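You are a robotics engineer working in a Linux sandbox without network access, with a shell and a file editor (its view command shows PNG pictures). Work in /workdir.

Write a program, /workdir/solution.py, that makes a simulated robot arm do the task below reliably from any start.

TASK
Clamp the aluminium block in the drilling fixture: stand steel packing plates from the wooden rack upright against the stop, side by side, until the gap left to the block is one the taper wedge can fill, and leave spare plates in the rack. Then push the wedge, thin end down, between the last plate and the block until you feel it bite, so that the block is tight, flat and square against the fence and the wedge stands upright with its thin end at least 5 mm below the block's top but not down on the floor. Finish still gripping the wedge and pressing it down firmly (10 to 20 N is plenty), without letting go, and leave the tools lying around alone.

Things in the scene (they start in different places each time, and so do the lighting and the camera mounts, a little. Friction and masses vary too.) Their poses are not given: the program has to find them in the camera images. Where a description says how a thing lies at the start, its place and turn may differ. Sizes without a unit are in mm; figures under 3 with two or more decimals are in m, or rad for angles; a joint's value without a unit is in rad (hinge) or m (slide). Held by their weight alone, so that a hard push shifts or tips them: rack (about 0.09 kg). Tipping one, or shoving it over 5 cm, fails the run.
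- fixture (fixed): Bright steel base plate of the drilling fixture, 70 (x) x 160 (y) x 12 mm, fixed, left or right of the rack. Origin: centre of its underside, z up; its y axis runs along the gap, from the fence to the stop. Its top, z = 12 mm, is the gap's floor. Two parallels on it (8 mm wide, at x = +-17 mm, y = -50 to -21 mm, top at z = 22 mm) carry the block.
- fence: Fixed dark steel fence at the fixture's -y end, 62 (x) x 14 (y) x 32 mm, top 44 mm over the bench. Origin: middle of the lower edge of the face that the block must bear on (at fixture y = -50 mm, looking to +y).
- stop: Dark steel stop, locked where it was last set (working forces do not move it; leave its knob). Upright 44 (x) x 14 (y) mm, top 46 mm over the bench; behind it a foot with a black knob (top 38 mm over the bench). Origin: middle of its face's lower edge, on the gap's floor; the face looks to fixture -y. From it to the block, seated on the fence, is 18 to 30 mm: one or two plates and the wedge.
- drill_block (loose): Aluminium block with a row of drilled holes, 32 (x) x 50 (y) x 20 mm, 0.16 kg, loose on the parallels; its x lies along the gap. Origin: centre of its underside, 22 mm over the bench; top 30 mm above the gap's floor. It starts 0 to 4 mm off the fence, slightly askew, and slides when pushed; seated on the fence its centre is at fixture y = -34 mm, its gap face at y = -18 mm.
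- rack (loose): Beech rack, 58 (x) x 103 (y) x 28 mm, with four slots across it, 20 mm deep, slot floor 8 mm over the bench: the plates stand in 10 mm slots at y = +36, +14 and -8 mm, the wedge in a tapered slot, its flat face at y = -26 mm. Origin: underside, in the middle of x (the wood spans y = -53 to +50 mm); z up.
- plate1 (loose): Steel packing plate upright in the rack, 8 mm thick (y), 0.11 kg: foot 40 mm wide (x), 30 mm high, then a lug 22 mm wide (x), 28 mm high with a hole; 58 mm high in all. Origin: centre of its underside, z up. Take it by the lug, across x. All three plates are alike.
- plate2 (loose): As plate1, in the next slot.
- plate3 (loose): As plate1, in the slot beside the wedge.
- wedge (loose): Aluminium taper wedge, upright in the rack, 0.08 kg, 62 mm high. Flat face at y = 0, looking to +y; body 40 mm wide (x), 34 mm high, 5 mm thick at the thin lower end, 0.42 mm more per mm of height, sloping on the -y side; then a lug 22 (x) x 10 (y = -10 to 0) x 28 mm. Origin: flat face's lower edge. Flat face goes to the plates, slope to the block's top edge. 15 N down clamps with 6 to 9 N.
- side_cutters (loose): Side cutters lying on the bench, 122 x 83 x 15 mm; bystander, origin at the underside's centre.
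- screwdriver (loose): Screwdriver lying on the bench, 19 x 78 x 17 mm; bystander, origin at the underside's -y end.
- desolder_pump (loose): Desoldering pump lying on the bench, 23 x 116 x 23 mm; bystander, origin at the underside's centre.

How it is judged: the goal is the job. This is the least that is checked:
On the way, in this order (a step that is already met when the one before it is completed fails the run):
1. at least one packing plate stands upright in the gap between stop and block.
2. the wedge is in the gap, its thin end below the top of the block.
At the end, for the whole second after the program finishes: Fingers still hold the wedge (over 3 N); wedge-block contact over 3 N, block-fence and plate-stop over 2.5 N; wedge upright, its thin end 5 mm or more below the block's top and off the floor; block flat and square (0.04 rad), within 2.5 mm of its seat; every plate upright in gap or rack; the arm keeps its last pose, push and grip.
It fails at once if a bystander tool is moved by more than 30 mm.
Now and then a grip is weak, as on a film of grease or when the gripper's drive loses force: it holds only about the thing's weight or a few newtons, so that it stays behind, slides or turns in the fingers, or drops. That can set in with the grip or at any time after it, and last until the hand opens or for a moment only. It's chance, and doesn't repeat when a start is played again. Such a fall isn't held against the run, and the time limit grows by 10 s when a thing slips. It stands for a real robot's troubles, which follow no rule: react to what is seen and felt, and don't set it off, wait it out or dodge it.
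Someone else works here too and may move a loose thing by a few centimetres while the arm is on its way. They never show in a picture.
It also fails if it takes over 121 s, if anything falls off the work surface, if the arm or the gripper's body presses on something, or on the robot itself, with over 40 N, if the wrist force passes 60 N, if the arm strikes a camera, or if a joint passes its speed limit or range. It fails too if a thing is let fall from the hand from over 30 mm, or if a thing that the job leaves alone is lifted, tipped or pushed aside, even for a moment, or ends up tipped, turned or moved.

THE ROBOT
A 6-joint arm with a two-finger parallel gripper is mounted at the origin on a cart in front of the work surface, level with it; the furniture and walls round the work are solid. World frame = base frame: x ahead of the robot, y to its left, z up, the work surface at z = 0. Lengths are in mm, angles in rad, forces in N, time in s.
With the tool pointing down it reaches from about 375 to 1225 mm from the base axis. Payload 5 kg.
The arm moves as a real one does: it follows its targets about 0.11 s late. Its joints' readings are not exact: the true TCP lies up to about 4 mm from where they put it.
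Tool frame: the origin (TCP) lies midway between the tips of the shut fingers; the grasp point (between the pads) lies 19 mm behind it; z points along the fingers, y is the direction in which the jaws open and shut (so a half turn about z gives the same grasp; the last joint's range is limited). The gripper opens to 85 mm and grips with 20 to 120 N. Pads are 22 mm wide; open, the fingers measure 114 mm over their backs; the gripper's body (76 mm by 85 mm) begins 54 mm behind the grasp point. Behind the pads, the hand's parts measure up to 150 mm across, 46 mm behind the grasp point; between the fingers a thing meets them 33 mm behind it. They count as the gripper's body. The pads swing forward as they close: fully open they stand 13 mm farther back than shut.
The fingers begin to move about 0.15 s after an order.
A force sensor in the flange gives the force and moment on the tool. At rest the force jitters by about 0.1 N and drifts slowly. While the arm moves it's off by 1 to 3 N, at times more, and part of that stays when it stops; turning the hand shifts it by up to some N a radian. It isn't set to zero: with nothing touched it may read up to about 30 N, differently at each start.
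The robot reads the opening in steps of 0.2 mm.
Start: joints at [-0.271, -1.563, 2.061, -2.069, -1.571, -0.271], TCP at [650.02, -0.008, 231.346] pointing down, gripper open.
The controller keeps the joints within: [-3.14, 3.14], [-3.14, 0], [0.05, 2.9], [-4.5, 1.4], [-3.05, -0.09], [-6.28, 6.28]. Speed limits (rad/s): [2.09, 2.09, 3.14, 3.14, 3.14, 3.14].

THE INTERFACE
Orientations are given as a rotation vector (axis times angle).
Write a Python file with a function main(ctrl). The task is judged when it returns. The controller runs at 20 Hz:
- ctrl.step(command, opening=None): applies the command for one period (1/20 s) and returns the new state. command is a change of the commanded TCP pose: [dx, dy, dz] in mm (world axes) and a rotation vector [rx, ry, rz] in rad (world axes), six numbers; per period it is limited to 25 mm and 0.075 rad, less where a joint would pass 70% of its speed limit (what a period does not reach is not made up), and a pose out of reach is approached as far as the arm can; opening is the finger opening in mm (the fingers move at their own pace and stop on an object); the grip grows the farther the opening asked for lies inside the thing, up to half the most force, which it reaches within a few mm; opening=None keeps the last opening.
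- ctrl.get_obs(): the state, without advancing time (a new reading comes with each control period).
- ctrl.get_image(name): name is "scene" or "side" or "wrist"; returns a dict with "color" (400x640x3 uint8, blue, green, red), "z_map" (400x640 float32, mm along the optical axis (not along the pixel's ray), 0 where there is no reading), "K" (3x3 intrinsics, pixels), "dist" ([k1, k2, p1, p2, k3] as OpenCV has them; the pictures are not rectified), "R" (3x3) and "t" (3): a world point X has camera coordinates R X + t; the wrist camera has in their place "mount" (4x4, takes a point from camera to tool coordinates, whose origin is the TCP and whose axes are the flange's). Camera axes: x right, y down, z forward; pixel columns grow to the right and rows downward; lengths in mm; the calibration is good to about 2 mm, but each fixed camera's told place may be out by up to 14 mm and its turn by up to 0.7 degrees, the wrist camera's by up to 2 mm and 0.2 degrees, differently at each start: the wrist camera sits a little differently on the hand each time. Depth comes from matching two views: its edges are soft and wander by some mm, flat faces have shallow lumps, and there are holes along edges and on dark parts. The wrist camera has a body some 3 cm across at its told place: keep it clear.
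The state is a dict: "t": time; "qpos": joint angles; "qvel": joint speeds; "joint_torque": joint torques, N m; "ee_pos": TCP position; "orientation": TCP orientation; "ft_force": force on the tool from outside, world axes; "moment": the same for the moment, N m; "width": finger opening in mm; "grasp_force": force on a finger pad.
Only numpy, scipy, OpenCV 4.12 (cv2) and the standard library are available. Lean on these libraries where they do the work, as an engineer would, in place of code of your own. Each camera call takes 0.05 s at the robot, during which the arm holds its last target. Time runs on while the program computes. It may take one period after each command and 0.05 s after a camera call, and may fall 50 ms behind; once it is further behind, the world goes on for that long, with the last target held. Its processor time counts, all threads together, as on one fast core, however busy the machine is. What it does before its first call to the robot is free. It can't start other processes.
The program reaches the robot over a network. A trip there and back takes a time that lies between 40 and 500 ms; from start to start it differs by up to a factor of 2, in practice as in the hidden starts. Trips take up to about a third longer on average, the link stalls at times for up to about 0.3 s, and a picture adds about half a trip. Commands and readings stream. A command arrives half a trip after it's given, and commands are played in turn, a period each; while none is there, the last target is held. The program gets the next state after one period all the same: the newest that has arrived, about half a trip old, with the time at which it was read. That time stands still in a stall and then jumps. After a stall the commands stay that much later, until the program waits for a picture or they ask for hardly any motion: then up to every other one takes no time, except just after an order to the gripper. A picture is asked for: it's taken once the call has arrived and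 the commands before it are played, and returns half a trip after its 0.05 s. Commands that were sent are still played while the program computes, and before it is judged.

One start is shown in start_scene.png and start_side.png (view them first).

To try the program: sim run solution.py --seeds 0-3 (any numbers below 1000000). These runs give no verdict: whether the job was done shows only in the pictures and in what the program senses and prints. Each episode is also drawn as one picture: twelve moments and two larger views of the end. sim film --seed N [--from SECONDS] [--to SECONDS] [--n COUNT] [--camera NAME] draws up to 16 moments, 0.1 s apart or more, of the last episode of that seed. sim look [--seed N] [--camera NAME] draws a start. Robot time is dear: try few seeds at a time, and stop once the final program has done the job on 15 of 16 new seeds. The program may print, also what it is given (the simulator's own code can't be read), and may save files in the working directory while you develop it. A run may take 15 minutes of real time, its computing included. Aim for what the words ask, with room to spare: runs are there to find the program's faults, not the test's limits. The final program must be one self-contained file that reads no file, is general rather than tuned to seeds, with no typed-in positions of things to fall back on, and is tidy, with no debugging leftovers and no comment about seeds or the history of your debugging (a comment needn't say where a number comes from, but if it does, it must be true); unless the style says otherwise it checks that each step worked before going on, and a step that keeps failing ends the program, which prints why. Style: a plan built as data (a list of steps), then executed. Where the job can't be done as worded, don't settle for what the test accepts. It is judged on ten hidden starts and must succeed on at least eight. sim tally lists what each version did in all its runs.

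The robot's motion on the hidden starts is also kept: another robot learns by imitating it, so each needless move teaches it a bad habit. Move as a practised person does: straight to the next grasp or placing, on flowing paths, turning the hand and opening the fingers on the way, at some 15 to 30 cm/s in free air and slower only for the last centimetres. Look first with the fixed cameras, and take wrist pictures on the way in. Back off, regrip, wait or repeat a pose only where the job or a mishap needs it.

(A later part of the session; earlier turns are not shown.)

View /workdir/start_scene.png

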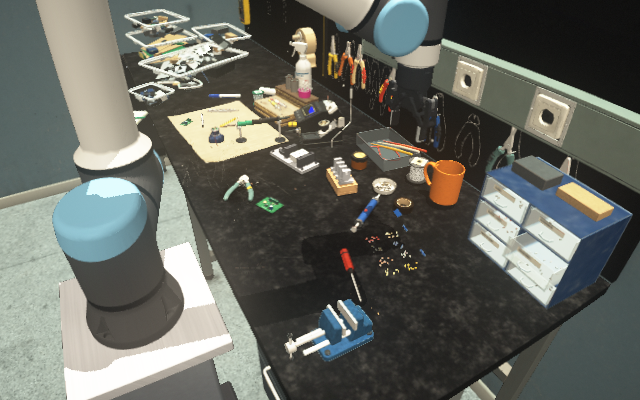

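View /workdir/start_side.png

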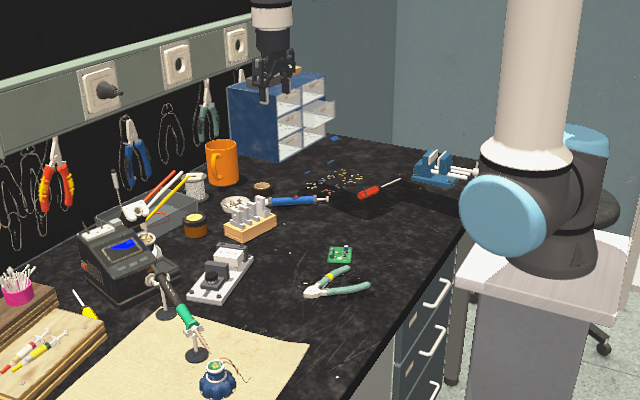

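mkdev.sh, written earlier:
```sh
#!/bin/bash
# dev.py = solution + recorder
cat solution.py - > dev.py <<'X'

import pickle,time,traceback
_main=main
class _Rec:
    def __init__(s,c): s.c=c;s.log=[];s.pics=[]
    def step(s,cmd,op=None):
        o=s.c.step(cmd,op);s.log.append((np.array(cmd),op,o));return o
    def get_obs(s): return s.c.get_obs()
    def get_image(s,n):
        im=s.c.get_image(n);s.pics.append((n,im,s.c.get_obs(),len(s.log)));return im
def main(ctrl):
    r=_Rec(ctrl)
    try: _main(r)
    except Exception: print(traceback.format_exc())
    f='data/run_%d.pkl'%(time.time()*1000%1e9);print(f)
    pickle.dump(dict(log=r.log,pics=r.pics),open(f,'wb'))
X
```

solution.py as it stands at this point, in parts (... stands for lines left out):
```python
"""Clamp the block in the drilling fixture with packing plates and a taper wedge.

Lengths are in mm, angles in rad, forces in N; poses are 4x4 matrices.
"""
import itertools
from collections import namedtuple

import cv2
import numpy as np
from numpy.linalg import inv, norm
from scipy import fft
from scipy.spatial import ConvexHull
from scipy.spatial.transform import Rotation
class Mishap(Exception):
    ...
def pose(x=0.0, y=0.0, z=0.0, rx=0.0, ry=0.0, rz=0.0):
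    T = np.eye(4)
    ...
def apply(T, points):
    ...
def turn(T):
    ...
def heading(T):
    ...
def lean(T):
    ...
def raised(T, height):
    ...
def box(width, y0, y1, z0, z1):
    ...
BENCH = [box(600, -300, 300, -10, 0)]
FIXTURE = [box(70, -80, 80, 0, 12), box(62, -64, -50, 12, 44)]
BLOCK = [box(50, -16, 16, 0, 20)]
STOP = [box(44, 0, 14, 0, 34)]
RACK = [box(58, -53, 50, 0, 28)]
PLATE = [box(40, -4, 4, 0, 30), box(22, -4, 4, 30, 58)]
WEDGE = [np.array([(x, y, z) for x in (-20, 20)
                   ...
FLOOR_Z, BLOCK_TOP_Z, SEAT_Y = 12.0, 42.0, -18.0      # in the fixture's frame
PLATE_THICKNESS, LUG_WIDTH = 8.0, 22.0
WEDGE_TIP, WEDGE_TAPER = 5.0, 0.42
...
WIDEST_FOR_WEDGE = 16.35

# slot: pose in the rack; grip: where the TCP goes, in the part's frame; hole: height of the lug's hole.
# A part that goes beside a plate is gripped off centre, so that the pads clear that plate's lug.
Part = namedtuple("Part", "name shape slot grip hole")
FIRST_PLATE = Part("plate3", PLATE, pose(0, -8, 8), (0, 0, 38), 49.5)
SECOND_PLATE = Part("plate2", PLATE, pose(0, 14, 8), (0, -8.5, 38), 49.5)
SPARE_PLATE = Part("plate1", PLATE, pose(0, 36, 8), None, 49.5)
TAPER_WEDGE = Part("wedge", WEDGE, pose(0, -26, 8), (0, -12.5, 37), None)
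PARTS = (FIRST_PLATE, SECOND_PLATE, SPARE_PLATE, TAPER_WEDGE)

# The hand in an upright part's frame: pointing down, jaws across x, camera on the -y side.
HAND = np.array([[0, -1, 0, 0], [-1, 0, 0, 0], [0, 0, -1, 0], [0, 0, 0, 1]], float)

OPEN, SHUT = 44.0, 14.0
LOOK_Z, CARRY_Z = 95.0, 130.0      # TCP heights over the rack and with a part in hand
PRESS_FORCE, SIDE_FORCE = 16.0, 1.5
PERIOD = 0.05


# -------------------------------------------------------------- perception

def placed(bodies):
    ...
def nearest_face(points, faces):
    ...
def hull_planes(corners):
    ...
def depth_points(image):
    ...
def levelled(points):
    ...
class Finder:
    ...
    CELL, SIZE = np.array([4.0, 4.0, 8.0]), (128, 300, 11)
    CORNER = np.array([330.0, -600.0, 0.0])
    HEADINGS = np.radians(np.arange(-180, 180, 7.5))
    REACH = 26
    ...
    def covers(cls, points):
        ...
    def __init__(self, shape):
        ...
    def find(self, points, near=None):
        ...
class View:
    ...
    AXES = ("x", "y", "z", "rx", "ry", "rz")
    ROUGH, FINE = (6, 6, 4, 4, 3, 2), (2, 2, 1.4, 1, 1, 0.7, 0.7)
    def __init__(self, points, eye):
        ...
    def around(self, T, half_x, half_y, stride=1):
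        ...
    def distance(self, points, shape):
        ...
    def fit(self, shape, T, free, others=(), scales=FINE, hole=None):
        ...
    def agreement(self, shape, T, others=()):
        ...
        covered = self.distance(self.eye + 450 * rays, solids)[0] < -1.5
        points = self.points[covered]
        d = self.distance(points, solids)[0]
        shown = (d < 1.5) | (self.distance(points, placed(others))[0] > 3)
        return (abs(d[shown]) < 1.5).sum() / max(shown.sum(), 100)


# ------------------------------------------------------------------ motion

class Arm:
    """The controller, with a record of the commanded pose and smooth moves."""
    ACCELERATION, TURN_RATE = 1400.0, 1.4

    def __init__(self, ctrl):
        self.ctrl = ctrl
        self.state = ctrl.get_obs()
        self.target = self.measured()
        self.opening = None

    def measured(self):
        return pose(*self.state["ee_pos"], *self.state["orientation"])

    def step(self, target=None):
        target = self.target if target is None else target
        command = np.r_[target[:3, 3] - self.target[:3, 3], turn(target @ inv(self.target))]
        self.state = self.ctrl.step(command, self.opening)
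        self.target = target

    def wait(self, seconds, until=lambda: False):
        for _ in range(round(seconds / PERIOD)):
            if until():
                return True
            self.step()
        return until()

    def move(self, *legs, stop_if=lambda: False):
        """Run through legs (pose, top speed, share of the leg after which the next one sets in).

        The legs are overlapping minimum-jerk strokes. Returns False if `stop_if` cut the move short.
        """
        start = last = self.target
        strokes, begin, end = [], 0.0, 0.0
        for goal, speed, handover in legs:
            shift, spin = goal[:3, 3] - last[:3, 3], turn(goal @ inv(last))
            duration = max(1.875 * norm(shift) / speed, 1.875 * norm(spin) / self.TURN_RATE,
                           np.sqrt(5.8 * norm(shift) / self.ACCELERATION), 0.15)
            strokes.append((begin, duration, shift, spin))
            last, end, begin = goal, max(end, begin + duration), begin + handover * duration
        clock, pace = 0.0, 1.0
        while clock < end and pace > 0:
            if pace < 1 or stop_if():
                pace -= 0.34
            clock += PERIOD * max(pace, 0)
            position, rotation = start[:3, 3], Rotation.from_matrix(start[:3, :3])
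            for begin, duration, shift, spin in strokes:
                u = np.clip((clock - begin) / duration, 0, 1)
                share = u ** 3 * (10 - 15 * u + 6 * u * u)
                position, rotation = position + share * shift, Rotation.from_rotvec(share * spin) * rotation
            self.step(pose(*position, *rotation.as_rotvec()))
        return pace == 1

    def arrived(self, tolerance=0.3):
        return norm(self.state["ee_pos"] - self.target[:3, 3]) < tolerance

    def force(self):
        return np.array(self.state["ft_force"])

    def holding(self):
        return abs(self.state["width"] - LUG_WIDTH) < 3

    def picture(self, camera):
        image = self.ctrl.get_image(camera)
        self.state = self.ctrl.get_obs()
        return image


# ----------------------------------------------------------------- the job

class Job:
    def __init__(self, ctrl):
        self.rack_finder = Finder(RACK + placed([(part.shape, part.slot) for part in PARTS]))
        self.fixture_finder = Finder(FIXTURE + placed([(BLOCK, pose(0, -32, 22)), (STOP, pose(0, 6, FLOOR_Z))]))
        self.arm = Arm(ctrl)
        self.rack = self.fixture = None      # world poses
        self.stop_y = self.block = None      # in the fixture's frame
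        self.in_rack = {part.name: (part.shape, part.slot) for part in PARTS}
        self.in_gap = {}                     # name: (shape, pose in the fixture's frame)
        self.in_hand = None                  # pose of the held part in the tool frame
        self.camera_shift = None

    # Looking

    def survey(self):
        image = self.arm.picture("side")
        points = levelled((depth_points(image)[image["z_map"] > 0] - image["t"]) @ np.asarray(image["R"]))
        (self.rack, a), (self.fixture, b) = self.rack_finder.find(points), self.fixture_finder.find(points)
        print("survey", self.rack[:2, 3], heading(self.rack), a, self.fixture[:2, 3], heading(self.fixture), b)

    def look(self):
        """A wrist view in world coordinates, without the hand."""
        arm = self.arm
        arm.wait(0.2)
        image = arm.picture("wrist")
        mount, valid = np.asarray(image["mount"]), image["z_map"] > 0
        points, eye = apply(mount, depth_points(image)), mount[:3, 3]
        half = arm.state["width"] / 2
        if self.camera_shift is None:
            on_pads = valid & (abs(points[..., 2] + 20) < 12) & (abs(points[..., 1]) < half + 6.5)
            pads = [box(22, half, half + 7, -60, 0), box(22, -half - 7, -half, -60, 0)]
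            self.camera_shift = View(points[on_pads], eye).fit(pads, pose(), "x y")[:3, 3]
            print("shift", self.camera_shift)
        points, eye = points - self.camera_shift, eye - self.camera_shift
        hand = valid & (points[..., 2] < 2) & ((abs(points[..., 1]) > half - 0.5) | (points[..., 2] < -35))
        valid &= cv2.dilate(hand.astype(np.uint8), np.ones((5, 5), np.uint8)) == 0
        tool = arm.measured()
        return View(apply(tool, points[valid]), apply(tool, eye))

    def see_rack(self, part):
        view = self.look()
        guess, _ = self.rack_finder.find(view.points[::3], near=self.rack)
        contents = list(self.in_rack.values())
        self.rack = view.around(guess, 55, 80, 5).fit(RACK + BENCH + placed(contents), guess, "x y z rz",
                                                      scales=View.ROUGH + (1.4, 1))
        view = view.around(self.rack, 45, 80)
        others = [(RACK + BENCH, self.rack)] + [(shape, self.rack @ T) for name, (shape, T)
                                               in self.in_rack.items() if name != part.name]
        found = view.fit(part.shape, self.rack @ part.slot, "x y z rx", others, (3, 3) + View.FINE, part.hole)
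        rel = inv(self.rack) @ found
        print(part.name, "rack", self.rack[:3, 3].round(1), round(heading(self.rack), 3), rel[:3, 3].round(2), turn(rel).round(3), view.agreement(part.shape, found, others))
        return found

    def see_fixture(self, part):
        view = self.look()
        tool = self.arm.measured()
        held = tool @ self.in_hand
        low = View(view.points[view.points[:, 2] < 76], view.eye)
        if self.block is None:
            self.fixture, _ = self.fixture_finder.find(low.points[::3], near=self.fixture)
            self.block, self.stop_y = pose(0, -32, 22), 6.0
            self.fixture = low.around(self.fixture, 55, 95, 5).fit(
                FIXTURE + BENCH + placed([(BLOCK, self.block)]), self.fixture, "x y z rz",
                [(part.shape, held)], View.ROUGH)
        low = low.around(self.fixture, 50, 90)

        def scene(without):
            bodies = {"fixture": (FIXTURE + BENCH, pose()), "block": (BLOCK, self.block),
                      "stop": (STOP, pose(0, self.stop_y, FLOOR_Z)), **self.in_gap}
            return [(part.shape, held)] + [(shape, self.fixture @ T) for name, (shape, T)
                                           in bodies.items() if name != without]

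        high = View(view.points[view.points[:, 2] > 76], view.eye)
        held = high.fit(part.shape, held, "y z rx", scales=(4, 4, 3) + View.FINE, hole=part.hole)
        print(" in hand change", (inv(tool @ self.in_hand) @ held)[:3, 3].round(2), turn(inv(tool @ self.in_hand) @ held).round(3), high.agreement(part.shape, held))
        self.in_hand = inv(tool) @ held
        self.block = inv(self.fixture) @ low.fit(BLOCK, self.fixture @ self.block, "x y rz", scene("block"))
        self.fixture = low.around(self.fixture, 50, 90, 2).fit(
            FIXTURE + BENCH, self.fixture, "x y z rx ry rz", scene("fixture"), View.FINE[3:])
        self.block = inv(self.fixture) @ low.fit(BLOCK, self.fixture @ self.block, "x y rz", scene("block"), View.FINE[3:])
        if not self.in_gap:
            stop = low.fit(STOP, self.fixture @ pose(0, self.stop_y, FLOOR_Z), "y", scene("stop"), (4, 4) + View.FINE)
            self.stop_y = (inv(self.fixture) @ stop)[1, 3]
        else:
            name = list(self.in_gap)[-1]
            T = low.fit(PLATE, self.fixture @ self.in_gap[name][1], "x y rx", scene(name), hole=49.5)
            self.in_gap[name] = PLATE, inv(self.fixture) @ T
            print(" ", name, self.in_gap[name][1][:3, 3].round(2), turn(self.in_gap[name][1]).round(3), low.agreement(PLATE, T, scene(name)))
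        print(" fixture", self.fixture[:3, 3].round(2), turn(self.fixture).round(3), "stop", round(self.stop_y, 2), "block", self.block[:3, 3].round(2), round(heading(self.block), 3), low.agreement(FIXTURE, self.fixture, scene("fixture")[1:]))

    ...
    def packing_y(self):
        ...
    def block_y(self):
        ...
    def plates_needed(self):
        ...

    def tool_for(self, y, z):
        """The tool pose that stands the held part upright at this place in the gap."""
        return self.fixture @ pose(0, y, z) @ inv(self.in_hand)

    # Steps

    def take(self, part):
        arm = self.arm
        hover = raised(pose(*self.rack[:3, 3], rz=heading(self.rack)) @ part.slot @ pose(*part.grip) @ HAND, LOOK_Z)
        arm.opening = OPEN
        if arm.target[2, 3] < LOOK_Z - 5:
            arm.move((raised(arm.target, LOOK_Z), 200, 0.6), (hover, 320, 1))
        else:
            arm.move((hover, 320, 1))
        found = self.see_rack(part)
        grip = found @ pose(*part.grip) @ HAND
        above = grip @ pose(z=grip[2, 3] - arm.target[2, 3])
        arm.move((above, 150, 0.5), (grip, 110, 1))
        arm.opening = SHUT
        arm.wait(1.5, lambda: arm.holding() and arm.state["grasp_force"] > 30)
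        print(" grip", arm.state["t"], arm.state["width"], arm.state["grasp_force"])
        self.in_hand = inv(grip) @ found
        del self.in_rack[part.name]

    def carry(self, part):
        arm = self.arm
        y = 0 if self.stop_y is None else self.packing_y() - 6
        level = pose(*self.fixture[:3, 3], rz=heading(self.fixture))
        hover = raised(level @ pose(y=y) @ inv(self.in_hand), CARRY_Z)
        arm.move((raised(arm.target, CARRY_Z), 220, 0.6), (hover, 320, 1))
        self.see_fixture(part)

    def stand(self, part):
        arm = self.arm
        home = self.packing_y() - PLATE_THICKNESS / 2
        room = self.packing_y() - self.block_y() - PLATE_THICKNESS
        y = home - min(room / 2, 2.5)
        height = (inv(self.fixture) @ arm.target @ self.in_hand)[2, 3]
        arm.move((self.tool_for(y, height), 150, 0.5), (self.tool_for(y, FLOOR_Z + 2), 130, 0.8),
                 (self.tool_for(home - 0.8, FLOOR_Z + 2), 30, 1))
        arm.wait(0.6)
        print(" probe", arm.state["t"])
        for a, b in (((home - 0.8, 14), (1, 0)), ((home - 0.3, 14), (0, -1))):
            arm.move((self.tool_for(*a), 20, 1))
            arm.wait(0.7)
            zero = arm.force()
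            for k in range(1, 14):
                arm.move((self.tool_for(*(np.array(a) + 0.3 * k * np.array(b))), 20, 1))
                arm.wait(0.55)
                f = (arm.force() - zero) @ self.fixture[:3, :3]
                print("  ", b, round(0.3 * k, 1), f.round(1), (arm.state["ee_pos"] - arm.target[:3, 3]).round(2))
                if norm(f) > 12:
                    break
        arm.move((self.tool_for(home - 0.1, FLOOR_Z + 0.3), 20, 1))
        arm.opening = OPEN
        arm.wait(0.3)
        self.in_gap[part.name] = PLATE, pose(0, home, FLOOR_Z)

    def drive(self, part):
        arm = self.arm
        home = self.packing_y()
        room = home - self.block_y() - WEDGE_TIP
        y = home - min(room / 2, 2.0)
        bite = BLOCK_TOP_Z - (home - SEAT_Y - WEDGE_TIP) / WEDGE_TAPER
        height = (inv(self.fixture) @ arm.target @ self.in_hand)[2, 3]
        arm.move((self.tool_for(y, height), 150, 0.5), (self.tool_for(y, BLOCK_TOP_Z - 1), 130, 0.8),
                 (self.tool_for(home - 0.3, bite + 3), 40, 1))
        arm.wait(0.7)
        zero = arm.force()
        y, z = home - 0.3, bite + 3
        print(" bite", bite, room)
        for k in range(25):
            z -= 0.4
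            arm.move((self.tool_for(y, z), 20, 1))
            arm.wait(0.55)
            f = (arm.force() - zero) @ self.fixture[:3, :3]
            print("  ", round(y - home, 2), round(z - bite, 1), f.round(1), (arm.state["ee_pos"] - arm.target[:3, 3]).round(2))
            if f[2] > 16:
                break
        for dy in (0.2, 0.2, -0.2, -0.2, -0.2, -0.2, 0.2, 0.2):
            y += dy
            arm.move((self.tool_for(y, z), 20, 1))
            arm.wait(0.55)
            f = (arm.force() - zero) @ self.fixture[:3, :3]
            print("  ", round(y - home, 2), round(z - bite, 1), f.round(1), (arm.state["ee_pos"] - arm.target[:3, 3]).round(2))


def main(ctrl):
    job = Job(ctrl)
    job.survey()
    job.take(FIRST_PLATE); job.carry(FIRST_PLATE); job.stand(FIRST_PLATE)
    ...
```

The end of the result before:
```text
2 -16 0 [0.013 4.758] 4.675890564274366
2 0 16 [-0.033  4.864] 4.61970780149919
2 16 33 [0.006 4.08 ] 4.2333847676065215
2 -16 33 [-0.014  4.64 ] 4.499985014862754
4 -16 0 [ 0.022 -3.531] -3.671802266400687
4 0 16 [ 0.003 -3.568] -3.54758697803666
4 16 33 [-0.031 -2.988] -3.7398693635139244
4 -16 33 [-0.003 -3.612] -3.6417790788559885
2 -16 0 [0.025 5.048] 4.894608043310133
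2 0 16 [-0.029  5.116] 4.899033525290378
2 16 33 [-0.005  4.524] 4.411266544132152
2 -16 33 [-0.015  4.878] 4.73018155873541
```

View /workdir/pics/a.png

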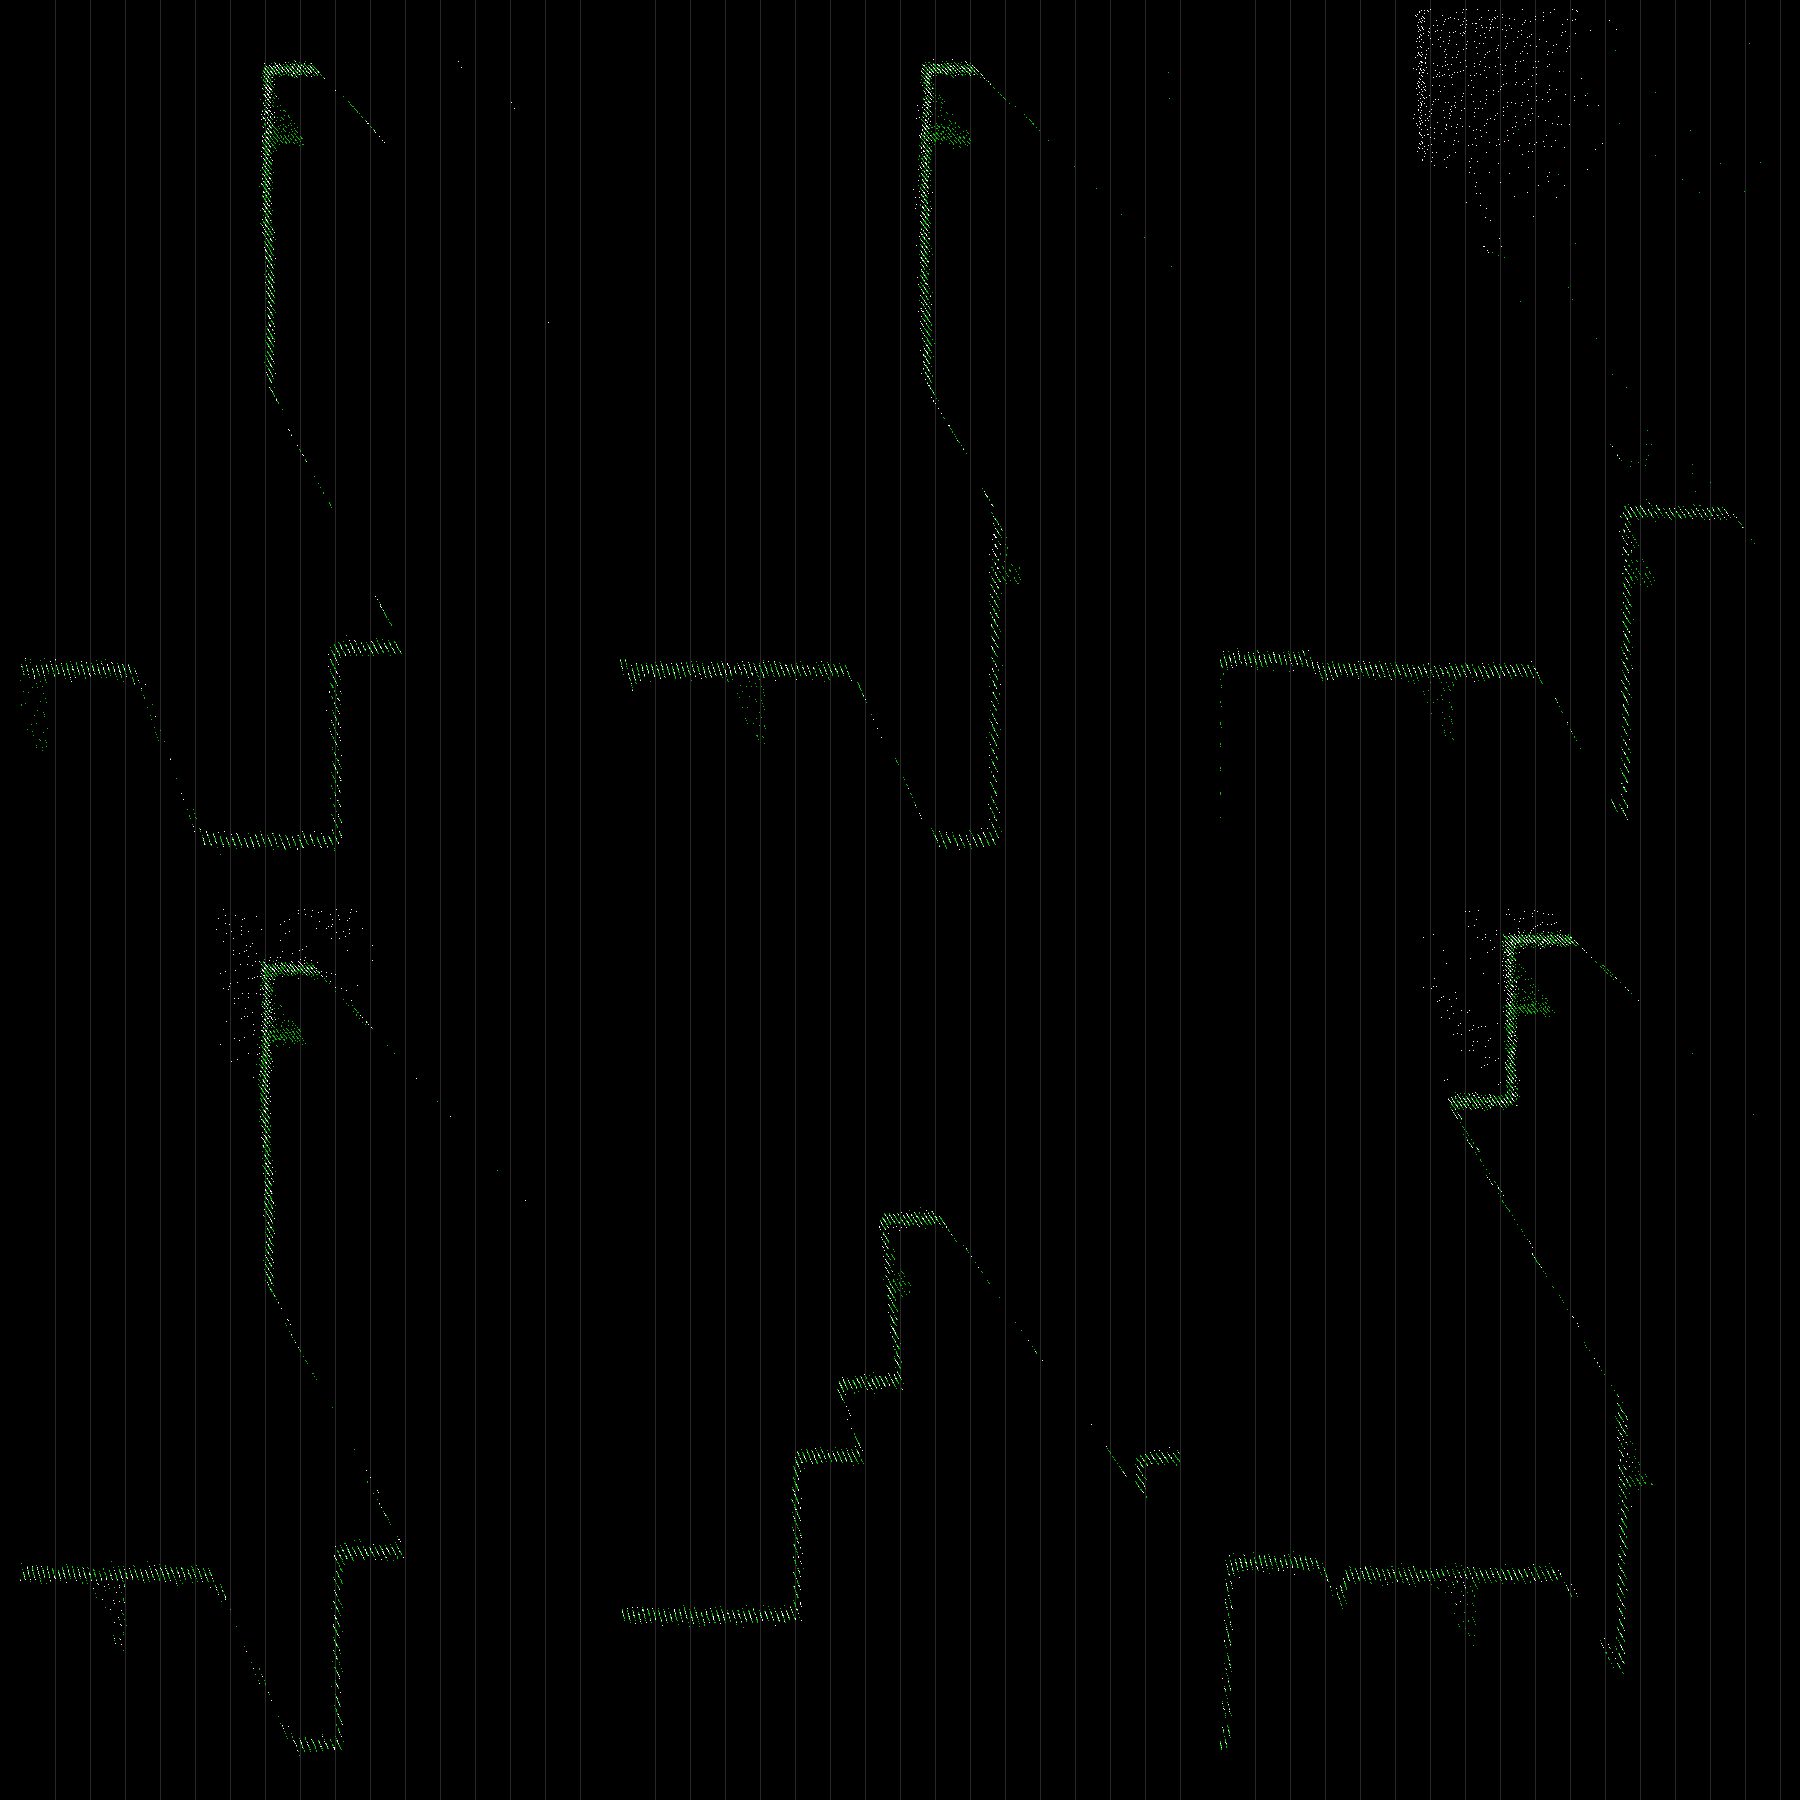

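```bash
cd /workdir; python3 - <<'E'
s=open('solution.py').read()
s=s.replace("(0, -12.5, 37), None)","(0, -12.5, 37), 53.5)")
a=s.index("# ------------------------------------------------------------------ motion")
s=s[:a]+'''# ------------------------------------------------------------------ motion

class Arm:
    """The controller, with a record of the commanded poses, smooth moves and force control."""
    ACCELERATION, TURN_RATE = 1400.0, 1.4
    STIFFNESS = np.array([20.0, 11.0, 16.0])      # N/mm of a held part, along the fixture's axes

    def __init__(self, ctrl):
        self.ctrl = ctrl
        self.state = ctrl.get_obs()
        self.target = self.measured()
        self.opening = None
        self.trail = deque([self.target[:3, 3]] * 30, maxlen=30)      # commanded positions, newest first
        self.forces = deque([self.state["ft_force"]], maxlen=3)
        self.lag = 10      # periods from a command to the reading that shows its effect

    def measured(self):
        return pose(*self.state["ee_pos"], *self.state["orientation"])

    def step(self, target=None):
        target = self.target if target is None else target
        command = np.r_[target[:3, 3] - self.target[:3, 3], turn(target @ inv(self.target))]
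        before, self.state = self.state, self.ctrl.step(command, self.opening)
        self.target = target
        self.trail.appendleft(target[:3, 3])
        self.forces.append(self.state["ft_force"])
        if norm(self.state["ee_pos"] - before["ee_pos"]) > 2:
            self.lag = norm(np.array(self.trail) - self.state["ee_pos"], axis=1).argmin()

    def wait(self, seconds, until=lambda: False):
        for _ in range(round(seconds / PERIOD)):
            if until():
                return True
            self.step()
        return until()

    def move(self, *legs, stop_if=lambda: False):
        """Run through legs (pose, top speed, share of the leg after which the next one sets in).

        The legs are overlapping minimum-jerk strokes. Returns False if `stop_if` cut the move short.
        """
        start = last = self.target
        strokes, begin, end = [], 0.0, 0.0
        for goal, speed, handover in legs:
            shift, spin = goal[:3, 3] - last[:3, 3], turn(goal @ inv(last))
            duration = max(1.875 * norm(shift) / speed, 1.875 * norm(spin) / self.TURN_RATE,
                           np.sqrt(5.8 * norm(shift) / self.ACCELERATION), 0.15)
            strokes.append((begin, duration, shift, spin))
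            last, end, begin = goal, max(end, begin + duration), begin + handover * duration
        clock, pace = 0.0, 1.0
        while clock < end and pace > 0:
            if pace < 1 or stop_if():
                pace -= 0.25
            clock += PERIOD * pace
            position, rotation = start[:3, 3], Rotation.from_matrix(start[:3, :3])
            for begin, duration, shift, spin in strokes:
                u = np.clip((clock - begin) / duration, 0, 1)
                share = u ** 3 * (10 - 15 * u + 6 * u * u)
                position, rotation = position + share * shift, Rotation.from_rotvec(share * spin) * rotation
            self.step(pose(*position, *rotation.as_rotvec()))
        return pace == 1

    def press(self, axes, zero, push, tolerance, reach, dwell, stop_if=lambda: False):
        """Give way or advance until the tool exerts the force `push`, for `dwell` seconds on end.

        All vectors are along the columns of `axes`; `reach` bounds the travel. Each correction is made to
        the command that the force reading belongs to, so the link's delay causes no overshoot.
        """
        origin, steady, last_time = self.target[:3, 3], 0, None
        for _ in range(round(12 / PERIOD)):
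            if stop_if():
                return False
            if self.state["t"] == last_time:
                self.step()
                continue
            last_time = self.state["t"]
            error = push - (zero - self.force()) @ axes
            steady = steady + 1 if (abs(error) < tolerance).all() else 0
            if steady * PERIOD >= dwell:
                return True
            then = np.mean(list(self.trail)[self.lag:self.lag + 4], axis=0)
            goal = (then - origin) @ axes + error / self.STIFFNESS
            if (abs(goal) > reach).any():
                return False
            shift = 0.4 * (origin + axes @ goal - self.target[:3, 3])
            self.step(pose(*shift) @ self.target)
        return False

    def force(self):
        return np.mean(self.forces, axis=0)

    def holding(self):
        return abs(self.state["width"] - LUG_WIDTH) < 3.5

    def gripping(self):
        return self.holding() and self.state["grasp_force"] > 30

    def picture(self, camera):
        image = self.ctrl.get_image(camera)
        self.state = self.ctrl.get_obs()
        self.forces.extend([self.state["ft_force"]] * 2)
        return image


'''+s[s.index("# ----------------------------------------------------------------- the job"):]
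s=s.replace("from collections import namedtuple","from collections import deque, namedtuple")
s=s.replace('''        rel = inv(self.rack) @ found
''','''        print("   raw", turn(inv(self.rack) @ found).round(3))
        if lean(inv(self.rack) @ found) < 0.025:
            found = view.fit(part.shape, self.rack @ part.slot, "x y z", others, hole=part.hole)
        rel = inv(self.rack) @ found
''')
s=s.replace('''        print(" in hand change"''','''        print("   raw", turn(inv(tool @ self.in_hand) @ held).round(3))
        if lean(inv(tool @ self.in_hand) @ held) < 0.03:
            held = high.fit(part.shape, held @ pose(*[0] * 3, *turn(inv(held) @ tool @ self.in_hand)), "y z", hole=part.hole)
        print(" in hand change"''')
a=s.index("    def take(self")
s=s[:a]+'''    def take(self, part):
        arm = self.arm
        hover = raised(pose(*self.rack[:3, 3], rz=heading(self.rack)) @ part.slot @ pose(*part.grip) @ HAND, LOOK_Z)
        arm.opening = OPEN
        if arm.target[2, 3] < LOOK_Z - 5:
            arm.move((raised(arm.target, LOOK_Z), 200, 0.6), (hover, 320, 1))
        else:
            arm.move((hover, 320, 1))
        found = self.see_rack(part)
        grip = found @ pose(*part.grip) @ HAND
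        above = grip @ pose(z=grip[2, 3] - arm.target[2, 3])
        arm.move((above, 150, 0.5), (grip, 130, 1))
        arm.opening = SHUT
        arm.wait(1.5, arm.gripping)
        print(" grip", arm.state["t"], arm.state["width"], arm.state["grasp_force"])
        self.in_hand = inv(grip) @ found

    def carry(self, part):
        arm = self.arm
        y = 0 if self.stop_y is None else self.packing_y() - 6
        level = pose(*self.fixture[:3, 3], rz=heading(self.fixture))
        hover = raised(level @ pose(y=y) @ inv(self.in_hand), CARRY_Z)
        if not arm.move((raised(arm.target, CARRY_Z), 240, 0.6), (hover, 320, 1), stop_if=lambda: not arm.holding()):
            raise Mishap("lost")
        self.in_rack.pop(part.name, None)
        self.see_fixture(part)

    def lower(self, y, *legs):
        height = (inv(self.fixture) @ self.arm.target @ self.in_hand)[2, 3]
        self.arm.move((self.tool_for(y, height), 150, 0.4), *legs)

    def stand(self, part):
        arm = self.arm
        home = self.packing_y() - PLATE_THICKNESS / 2
        room = self.packing_y() - self.block_y() - PLATE_THICKNESS
        y = home - min(room / 2, 2.5)
        legs = [(self.tool_for(y, FLOOR_Z + 2), 150, 0.8)]
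        if len(self.in_gap) + 1 == self.plates_needed() and room - WEDGE_TIP < 2.5:
            print(" seating block")
            legs += [(self.tool_for(SEAT_Y + PLATE_THICKNESS / 2 + 0.3, FLOOR_Z + 2), 20, 1)]
        self.lower(y, *legs, (self.tool_for(home - 0.2, FLOOR_Z + 0.4), 30, 1))
        zero = arm.force()
        t = arm.state["t"]
        ok = arm.press(self.fixture[:3, :3], zero, np.array([0, 4, -6]), np.array([9, 2, 3]), 3, 0.1)
        print(" stood", ok, arm.state["t"] - t, arm.lag, (inv(self.fixture) @ arm.target @ self.in_hand)[:3, 3] - [0, home, 12], (zero - arm.force()) @ self.fixture[:3, :3])
        arm.opening = OPEN
        arm.wait(0.3)
        self.in_gap[part.name] = PLATE, pose(0, home, FLOOR_Z)

    def drive(self, part):
        arm = self.arm
        home = self.packing_y()
        room = home - self.block_y() - WEDGE_TIP
        y = home - min(room / 2, 2.0)
        bite = BLOCK_TOP_Z - (home - SEAT_Y - WEDGE_TIP) / WEDGE_TAPER
        self.lower(y, (self.tool_for(y, BLOCK_TOP_Z), 130, 0.7), (self.tool_for(home - 0.2, bite + 1), 40, 1))
        zero = arm.force()
        t = arm.state["t"]
        ok = arm.press(self.fixture[:3, :3], zero, np.array([0, SIDE_FORCE, -PRESS_FORCE]), np.array([2, 1, 1.5]), 8, 0.5)
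        print(" bite", ok, bite, room, arm.state["t"] - t, arm.lag, (inv(self.fixture) @ arm.target @ self.in_hand)[:3, 3] - [0, home, bite], (zero - arm.force()) @ self.fixture[:3, :3])
        if not ok:
            raise Mishap("no bite")


def main(ctrl):
    job = Job(ctrl)
    job.survey()
    def do(part, last):
        for k in range(2):
            try:
                job.take(part); job.carry(part); last(part)
                return
            except Mishap as e:
                print("MISHAP", e, job.arm.state["t"])
                if str(e) != "lost": raise
    do(FIRST_PLATE, job.stand)
    if job.plates_needed() == 2:
        do(SECOND_PLATE, job.stand)
    do(TAPER_WEDGE, job.drive)
'''
s=s.replace('''        rel = inv(self.rack) @ found
''','''        rel = inv(self.rack) @ found
        if view.agreement(part.shape, found, others) < 0.7: raise RuntimeError("not in rack")
''')
s=s.replace("PRESS_FORCE, SIDE_FORCE = 16.0, 1.5","PRESS_FORCE, SIDE_FORCE = 17.0, 1.5")
open('solution.py','w').write(s)
s=open('mkdev.sh').read()
s=s.replace("    f='data","""    w=[(round(o['t'],2),round(o['width'],1),round(o['grasp_force']),round(o['ee_pos'][2])) for i,(c,op,o) in enumerate(r.log) if i>20 and all(l[1]==SHUT for l in r.log[i-17:i+1]) and o['grasp_force']<40]
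    if w: print('WEAK',w[:24:2])
    f='data""")
open('mkdev.sh','w').write(s)
E
./mkdev.sh; sim run dev.py --seeds 0-5
```

```text
seed 0: ran (27.57 s, 0.8 s of it while the program computed)
  peaks (forces smoothed over 0.04 s; joint_speed as a share of its limit): {'wrist_N': 5.55, 'joint_speed': 0.55}
  printed:
    survey [542. 328.] 0.1308996938995747 443.95792 [526.  60.] -0.26179938779914946 300.66974
    shift [0.34813531 0.05761172 0.        ]
       raw [0.002 0.    0.   ]
    plate3 rack [544.4 323.4   1.9] 0.136 [-0.15 -7.72  8.01] [0. 0. 0.] 0.970723306544202
     grip 5.0583 20.868000000000002 33.65005910396576
       raw [0.017 0.    0.   ]
     in hand change [ 0.   -0.18 -0.65] [ 0. -0.  0.] 0.9635614702154626
     fixture [526.11  53.91   1.97] [-0.002 -0.005 -0.293] stop 11.27 block [  2.5 -32.8  22. ] -0.034 0.8953980258941161
     stood False 0.0 9 [-9.21648395e-15 -2.00000000e-01  4.00000000e-01] [0. 0. 0.]
       raw [ 0.002 -0.    -0.   ]
    plate2 rack [544.4 323.4   1.9] 0.134 [-0.24 14.37  7.83] [0. 0. 0.] 0.9594366197183098
     grip 13.4333 20.202 60.13219356536865
       raw [ 0.014 -0.    -0.   ]
     in hand change [ 0.   -0.49 -4.3 ] [-0.  0. -0.] 0.9549180327868853
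      plate3 [ 0.26  6.79 12.  ] [-0.007  0.     0.   ] 0.9860426929392446
     fixture [526.02  53.94   1.94] [-0.003 -0.006 -0.293] stop 11.27 block [  2.77 -32.93  22.  ] -0.031 0.8955542021924482
     stood False 0.0 9 [-1.22844172e-13 -2.00000000e-01  4.00000000e-01] [0. 0. 0.]
       raw [ 0.081  0.    -0.   ]
    wedge rack [544.4 323.1   1.8] 0.134 [ -0.18 -25.3    8.21] [ 0.081  0.    -0.   ] 0.9708162334701322
     grip 21.7333 20.646 59.4133722782135
       raw [0.027 0.    0.   ]
     in hand change [ 0.   -0.4  -0.54] [0. 0. 0.] 0.9463711119056132
      plate2 [-0.14 -1.26 12.  ] [-0.004 -0.     0.   ] 0.9628506444275967
     fixture [526.07  53.83   1.91] [-0.003 -0.005 -0.293] stop 11.27 block [  2.57 -33.28  22.  ] -0.035 0.8969905417024936
     bite False 23.322386026383004 6.440300088326936 0.0 9 [-6.02162855e-14 -2.00000000e-01  1.00000000e+00] [0. 0. 0.]
    MISHAP no bite 25.9333
    Traceback (most recent call last):
      File "/workdir/dev.py", line 546, in main
        try: _main(r)
             ~~~~~^^^
      File "/workdir/dev.py", line 533, in main
        do(TAPER_WEDGE, job.drive)
        ~~^^^^^^^^^^^^^^^^^^^^^^^^
      File "/workdir/dev.py", line 525, in do
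        job.take(part); job.carry(part); last(part)
                                         ~~~~^^^^^^
      File "/workdir/dev.py", line 516, in drive
        raise Mishap("no bite")
    program.Mishap: no bite
    
    WEAK [(14.88, 21.1, 30, 130)]
    data/run_224050726.pkl
seed 1: ran (17.67 s, 0.68 s of it while the program computed)
  peaks (forces smoothed over 0.04 s; joint_speed as a share of its limit): {'wrist_N': 6.69, 'joint_speed': 0.5}
  printed:
    survey [462. 164.] -0.1308996938995747 416.3514 [442. 364.] 0.26179938779914946 458.6395
    shift [ 0.38853803 -2.00881586  0.        ]
       raw [0.003 0.    0.   ]
    plate3 rack [465.3 170.5   0.9] -0.052 [-0.07 -7.5   7.99] [0. 0. 0.] 0.9622641509433962
     grip 4.9417 20.424 58.45293581485748
       raw [ 0.014 -0.    -0.   ]
     in hand change [ 0.   -0.24 -0.42] [ 0. -0.  0.] 0.9616116751269036
     fixture [446.06 369.94   1.21] [-0.001 -0.004  0.267] stop 1.01 block [  2.16 -31.23  22.  ] 0.019 0.8848159509202455
     stood False 0.0 7 [-1.08169542e-13 -2.00000000e-01  4.00000000e-01] [0. 0. 0.]
       raw [ 0.081 -0.     0.   ]
    wedge rack [465.1 170.2   0.8] -0.054 [ -0.19 -25.32   8.36] [ 0.081 -0.     0.   ] 0.9707895937927887
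     grip 12.4917 20.646 59.43842947483063
       raw [ 0.022 -0.    -0.   ]
     in hand change [ 0.   -0.33 -0.32] [ 0.  0. -0.] 0.9493377483443709
      plate3 [-0.02 -3.22 12.  ] [-0.006  0.     0.   ] 0.9609929078014184
     fixture [446.05 369.85   1.12] [-0.002 -0.003  0.268] stop 1.01 block [  1.96 -31.33  22.  ] 0.021 0.8890710382513661
     bite False 27.880869393107297 2.8386375795642262 0.0 7 [-2.09668505e-14 -2.00000000e-01  1.00000000e+00] [0. 0. 0.]
    MISHAP no bite 16.1
    Traceback (most recent call last):
      File "/workdir/dev.py", line 546, in main
        try: _main(r)
             ~~~~~^^^
      File "/workdir/dev.py", line 533, in main
        do(TAPER_WEDGE, job.drive)
        ~~^^^^^^^^^^^^^^^^^^^^^^^^
      File "/workdir/dev.py", line 525, in do
        job.take(part); job.carry(part); last(part)
                                         ~~~~^^^^^^
      File "/workdir/dev.py", line 516, in drive
        raise Mishap("no bite")
    program.Mishap: no bite
    
    WEAK [(12.79, 21.8, 13, 45), (12.88, 21.8, 12, 46), (12.98, 21.8, 12, 51), (13.08, 21.8, 12, 66), (13.19, 21.8, 12, 89), (13.29, 21.8, 12, 110), (13.4, 21.8, 12, 125), (13.49, 21.8, 12, 129), (13.59, 21.8, 12, 130), (13.69, 21.8, 12, 130), (13.8, 21.8, 12, 130), (13.89, 21.8, 12, 130)]
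    data/run_224033383.pkl
seed 2: ran (28.38 s, 0.88 s of it while the program computed)
  peaks (forces smoothed over 0.04 s; joint_speed as a share of its limit): {'wrist_N': 5.97, 'joint_speed': 0.59}
  printed:
    survey [534. 372.] -0.26179938779914946 519.2486 [502. 116.] -0.26179938779914946 416.8697
    shift [-0.22611698 -0.42362048  0.        ]
       raw [-0.002  0.     0.   ]
    plate3 rack [522.3 358.7   1. ] -0.266 [-0.26 -7.64  8.02] [ 0.  0. -0.] 0.9763872491145218
     grip 5.6833 20.424 58.935880064964294
       raw [ 0.011 -0.    -0.   ]
     in hand change [-0.   -0.29 -0.57] [ 0. -0. -0.] 0.9630914826498422
     fixture [487.62 102.01   1.03] [-0.001 -0.002 -0.248] stop 8.4 block [  0.24 -32.34  22.  ] 0.01 0.8523670082967301
     stood False 0.0 10 [ 1.56711227e-14 -2.00000000e-01  4.00000000e-01] [0. 0. 0.]
       raw [ 0.006 -0.     0.   ]
    plate2 rack [522.3 358.7   1. ] -0.271 [-0.22 14.42  7.89] [ 0.  0. -0.] 0.9590676520750426
     grip 14.1833 20.202 58.46275269985199
       raw [ 0.009 -0.     0.   ]
     in hand change [ 0.   -0.29 -0.45] [0. 0. 0.] 0.9411552346570398
      plate3 [-0.34  4.1  12.  ] [ 0.002  0.    -0.   ] 0.9753086419753086
     fixture [487.55 102.1    0.96] [-0.003 -0.001 -0.249] stop 8.4 block [  0.58 -32.4   22.  ] 0.007 0.9013610888710969
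     stood False 0.0 10 [-5.41987345e-14 -2.00000000e-01  4.00000000e-01] [0. 0. 0.]
       raw [0.091 0.    0.   ]
    wedge rack [522.3 358.6   0.9] -0.275 [ -0.06 -25.05   8.33] [0.091 0.    0.   ] 0.9781520254893036
     grip 22.775 20.646 59.42048192024231
       raw [ 0.018 -0.     0.   ]
     in hand change [-0.   -0.36 -0.57] [-0.  0. -0.] 0.942968473255402
      plate2 [-0.15 -3.97 12.  ] [ 0.003  0.    -0.   ] 0.9695121951219512
     fixture [487.43 101.98   0.94] [-0.003 -0.001 -0.247] stop 8.4 block [  0.48 -32.59  22.  ] 0.002 0.8945777777777778
     bite False 30.164448814944635 3.527972935875468 0.0 11 [ 1.73993416e-14 -2.00000000e-01  1.00000000e+00] [0. 0. 0.]
    MISHAP no bite 26.6583
    Traceback (most recent call last):
      File "/workdir/dev.py", line 546, in main
        try: _main(r)
             ~~~~~^^^
      File "/workdir/dev.py", line 533, in main
        do(TAPER_WEDGE, job.drive)
        ~~^^^^^^^^^^^^^^^^^^^^^^^^
      File "/workdir/dev.py", line 525, in do
        job.take(part); job.carry(part); last(part)
                                         ~~~~^^^^^^
      File "/workdir/dev.py", line 516, in drive
        raise Mishap("no bite")
    program.Mishap: no bite
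    
    data/run_224050423.pkl
seed 3: ran (18.97 s, 0.67 s of it while the program computed)
  peaks (forces smoothed over 0.04 s; joint_speed as a share of its limit): {'wrist_N': 5.72, 'joint_speed': 0.47}
  printed:
    survey [530. 108.] -0.1308996938995747 411.05518 [530. 348.] 0.0 401.65714
    shift [ 1.22185224 -0.44104776  0.        ]
       raw [ 0.007 -0.    -0.   ]
    plate3 rack [528.7 105.4   1.2] -0.208 [-0.04 -7.73  8.14] [ 0.  0. -0.] 0.9745958429561201
     grip 5.075 20.202 58.68427276611328
       raw [ 0.014 -0.    -0.   ]
     in hand change [ 0.   -0.17 -0.45] [ 0. -0. -0.] 0.9578274760383386
     fixture [530.61 348.1    1.43] [-0.    -0.006  0.046] stop 2.31 block [ -0.85 -31.33  22.  ] 0.008 0.8893512097395593
     stood False 0.0 8 [ 1.11137478e-13 -2.00000000e-01  4.00000000e-01] [0. 0. 0.]
       raw [ 0.107 -0.    -0.   ]
    wedge rack [528.9 105.2   1.1] -0.207 [ -0.33 -24.62   8.64] [ 0.107 -0.    -0.   ] 0.9737206085753803
     grip 13.325 20.646 59.324524998664856
       raw [ 0.003 -0.    -0.   ]
     in hand change [ 0.   -0.14 -0.46] [-0.  0. -0.] 0.9362391930835735
      plate3 [ 0.07 -2.18 12.  ] [-0.001  0.    -0.   ] 0.9631181894383906
     fixture [530.81 348.04   1.4 ] [-0.001 -0.005  0.044] stop 2.31 block [ -0.87 -31.37  22.  ] 0.004 0.8916008614501076
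     bite False 25.677208143145762 4.146639732876116 0.0 8 [ 1.09784377e-13 -2.00000000e-01  1.00000000e+00] [0. 0. 0.]
    MISHAP no bite 17.375
    Traceback (most recent call last):
      File "/workdir/dev.py", line 546, in main
        try: _main(r)
             ~~~~~^^^
      File "/workdir/dev.py", line 533, in main
        do(TAPER_WEDGE, job.drive)
        ~~^^^^^^^^^^^^^^^^^^^^^^^^
      File "/workdir/dev.py", line 525, in do
        job.take(part); job.carry(part); last(part)
                                         ~~~~^^^^^^
      File "/workdir/dev.py", line 516, in drive
        raise Mishap("no bite")
    program.Mishap: no bite
    
    data/run_224036676.pkl
seed 4: ran (26.63 s, 0.81 s of it while the program computed)
  peaks (forces smoothed over 0.04 s; joint_speed as a share of its limit): {'wrist_N': 48.26, 'joint_speed': 0.58}
  printed:
    survey [534. 364.] -0.1308996938995747 475.94522 [570. 144.] -0.26179938779914946 394.43774
    shift [ 1.66973639 -0.74882078  0.        ]
       raw [0.012 0.    0.   ]
    plate3 rack [ 5.325e+02  3.682e+02 -1.000e-01] -0.196 [-0.28 -7.63  7.92] [0. 0. 0.] 0.9720605355064028
     grip 5.275 20.424 58.93700301647186
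       raw [0.016 0.    0.   ]
     in hand change [-0.   -0.13 -0.61] [ 0. -0. -0.] 0.9610894941634242
     fixture [5.6561e+02 1.4561e+02 3.0000e-02] [-0.    -0.005 -0.249] stop 6.83 block [  3.14 -31.44  22.  ] -0.003 0.8915555555555555
     stood False 0.0 9 [ 1.0152165e-13 -2.0000000e-01  4.0000000e-01] [0. 0. 0.]
       raw [ 0.003  0.    -0.   ]
    plate2 rack [ 5.325e+02  3.682e+02 -1.000e-01] -0.2 [-0.08 14.42  7.91] [0. 0. 0.] 0.9687137891077636
     grip 13.025 20.202 58.50248157978058
       raw [ 0.011 -0.    -0.   ]
     in hand change [ 0.   -0.37 -0.52] [ 0. -0.  0.] 0.9486899563318777
      plate3 [ 2.1   2.13 12.  ] [-0.005  0.     0.   ] 0.97847809377402
     fixture [5.6558e+02 1.4556e+02 4.0000e-02] [-0.001 -0.005 -0.254] stop 6.83 block [  3.28 -31.42  22.  ] 0.025 0.8982286096256684
     seating block
     stood False 0.0 9 [ 5.91373006e-14 -2.00000000e-01  4.00000000e-01] [0. 0. 0.]
       raw [ 0.095 -0.     0.   ]
    wedge rack [ 5.325e+02  3.680e+02 -2.000e-01] -0.197 [ -0.23 -24.79   8.39] [ 0.095 -0.     0.   ] 0.9842810910772076
     grip 21.625 20.646 59.505228996276855
       raw [ 0.007 -0.     0.   ]
     in hand change [ 0.   -0.23 -0.7 ] [-0. -0. -0.] 0.9442598744924326
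      plate2 [-0.21 -6.15 12.  ] [-0.007 -0.     0.   ] 0.9662408759124088
     fixture [5.6553e+02 1.4563e+02 2.0000e-02] [-0.001 -0.004 -0.256] stop 6.83 block [  3.33 -33.7   22.  ] 0.004 0.8941837289364015
     bite False 34.77867255746988 2.657738249488858 0.0 9 [-1.21847917e-13 -2.00000000e-01  1.00000000e+00] [0. 0. 0.]
    MISHAP no bite 24.9833
    Traceback (most recent call last):
      File "/workdir/dev.py", line 546, in main
        try: _main(r)
             ~~~~~^^^
      File "/workdir/dev.py", line 533, in main
        do(TAPER_WEDGE, job.drive)
        ~~^^^^^^^^^^^^^^^^^^^^^^^^
      File "/workdir/dev.py", line 525, in do
        job.take(part); job.carry(part); last(part)
                                         ~~~~^^^^^^
      File "/workdir/dev.py", line 516, in drive
        raise Mishap("no bite")
    program.Mishap: no bite
    
    WEAK [(7.84, 21.8, 11, 130), (7.93, 21.8, 9, 130)]
    data/run_224068705.pkl
seed 5: ran (38.36 s, 0.88 s of it while the program computed)
  peaks (forces smoothed over 0.04 s; joint_speed as a share of its limit): {'wrist_N': 31.65, 'joint_speed': 0.5}
  printed:
    survey [530. 164.] -0.26179938779914946 427.02927 [454. 368.] -0.1308996938995747 401.3945
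    shift [2.28467474 0.12192278 0.        ]
       raw [-0.001 -0.     0.   ]
    plate3 rack [530.6 158.3  -0.9] -0.275 [-0.03 -7.73  8.14] [0. 0. 0.] 0.9678362573099415
     grip 5.1917 20.424 58.48971605300903
       raw [ 0.01 -0.    0.  ]
     in hand change [-0.   -0.15 -0.27] [ 0. -0.  0.] 0.9573505654281098
     fixture [456.21 363.64  -0.76] [-0.001 -0.003 -0.131] stop 12.34 block [  1.16 -32.    22.  ] 0.029 0.9007878221391374
     stood False 0.0 8 [ 5.18193061e-15 -2.00000000e-01  4.00000000e-01] [0. 0. 0.]
       raw [-0.002  0.     0.   ]
    plate2 rack [530.5 158.1  -0.9] -0.278 [-0.08 14.37  8.1 ] [ 0.  0. -0.] 0.9670520231213873
     grip 12.925 20.202 58.59148442745209
       raw [ 0.012 -0.    -0.   ]
     in hand change [ 0.   -0.02 -0.26] [ 0. -0. -0.] 0.9395747855277882
      plate3 [-0.12  8.1  12.  ] [ 0.001 -0.    -0.   ] 0.9709347996857817
     fixture [456.25 363.7   -0.83] [-0.001 -0.003 -0.132] stop 12.34 block [  1.32 -32.31  22.  ] 0.025 0.899216469503764
     stood False 0.0 8 [ 4.85385332e-14 -2.00000000e-01  4.00000000e-01] [0. 0. 0.]
       raw [0.095 0.    0.   ]
    wedge rack [530.6 157.9  -1. ] -0.276 [ -0.21 -24.88   8.6 ] [0.095 0.    0.   ] 0.9805465493283928
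     grip 20.575 21.09 41.30046486854553
       raw [ 0.01 -0.    0.  ]
     in hand change [ 0.    0.02 -0.37] [ 0.  0. -0.] 0.9453630481667865
      plate2 [-0.03  0.24 12.  ] [ 0.006 -0.     0.   ] 0.9677672955974843
     fixture [456.28 363.59  -0.82] [-0.001 -0.003 -0.133] stop 12.34 block [  1.21 -32.    22.  ] 0.029 0.8926315789473684
     bite False 20.37047238389171 6.508811861982458 11.991700000000002 8 [-0.74871692 -0.46262979 -2.53740455] [  6.13932857   7.48015008 -29.53528957]
    MISHAP no bite 36.75
    Traceback (most recent call last):
      File "/workdir/dev.py", line 546, in main
        try: _main(r)
             ~~~~~^^^
      File "/workdir/dev.py", line 533, in main
        do(TAPER_WEDGE, job.drive)
        ~~^^^^^^^^^^^^^^^^^^^^^^^^
      File "/workdir/dev.py", line 525, in do
        job.take(part); job.carry(part); last(part)
                                         ~~~~^^^^^^
      File "/workdir/dev.py", line 516, in drive
        raise Mishap("no bite")
    program.Mishap: no bite
    
    data/run_224083960.pkl
seed 0 drawn, picture: /workdir/pics/film_18_0.png
seed 1 drawn, picture: /workdir/pics/film_18_1.png
seed 2 drawn, picture: /workdir/pics/film_18_2.png
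seed 3 drawn, picture: /workdir/pics/film_18_3.png
seed 4 drawn, picture: /workdir/pics/film_18_4.png
seed 5 drawn, picture: /workdir/pics/film_18_5.png
6 run
```

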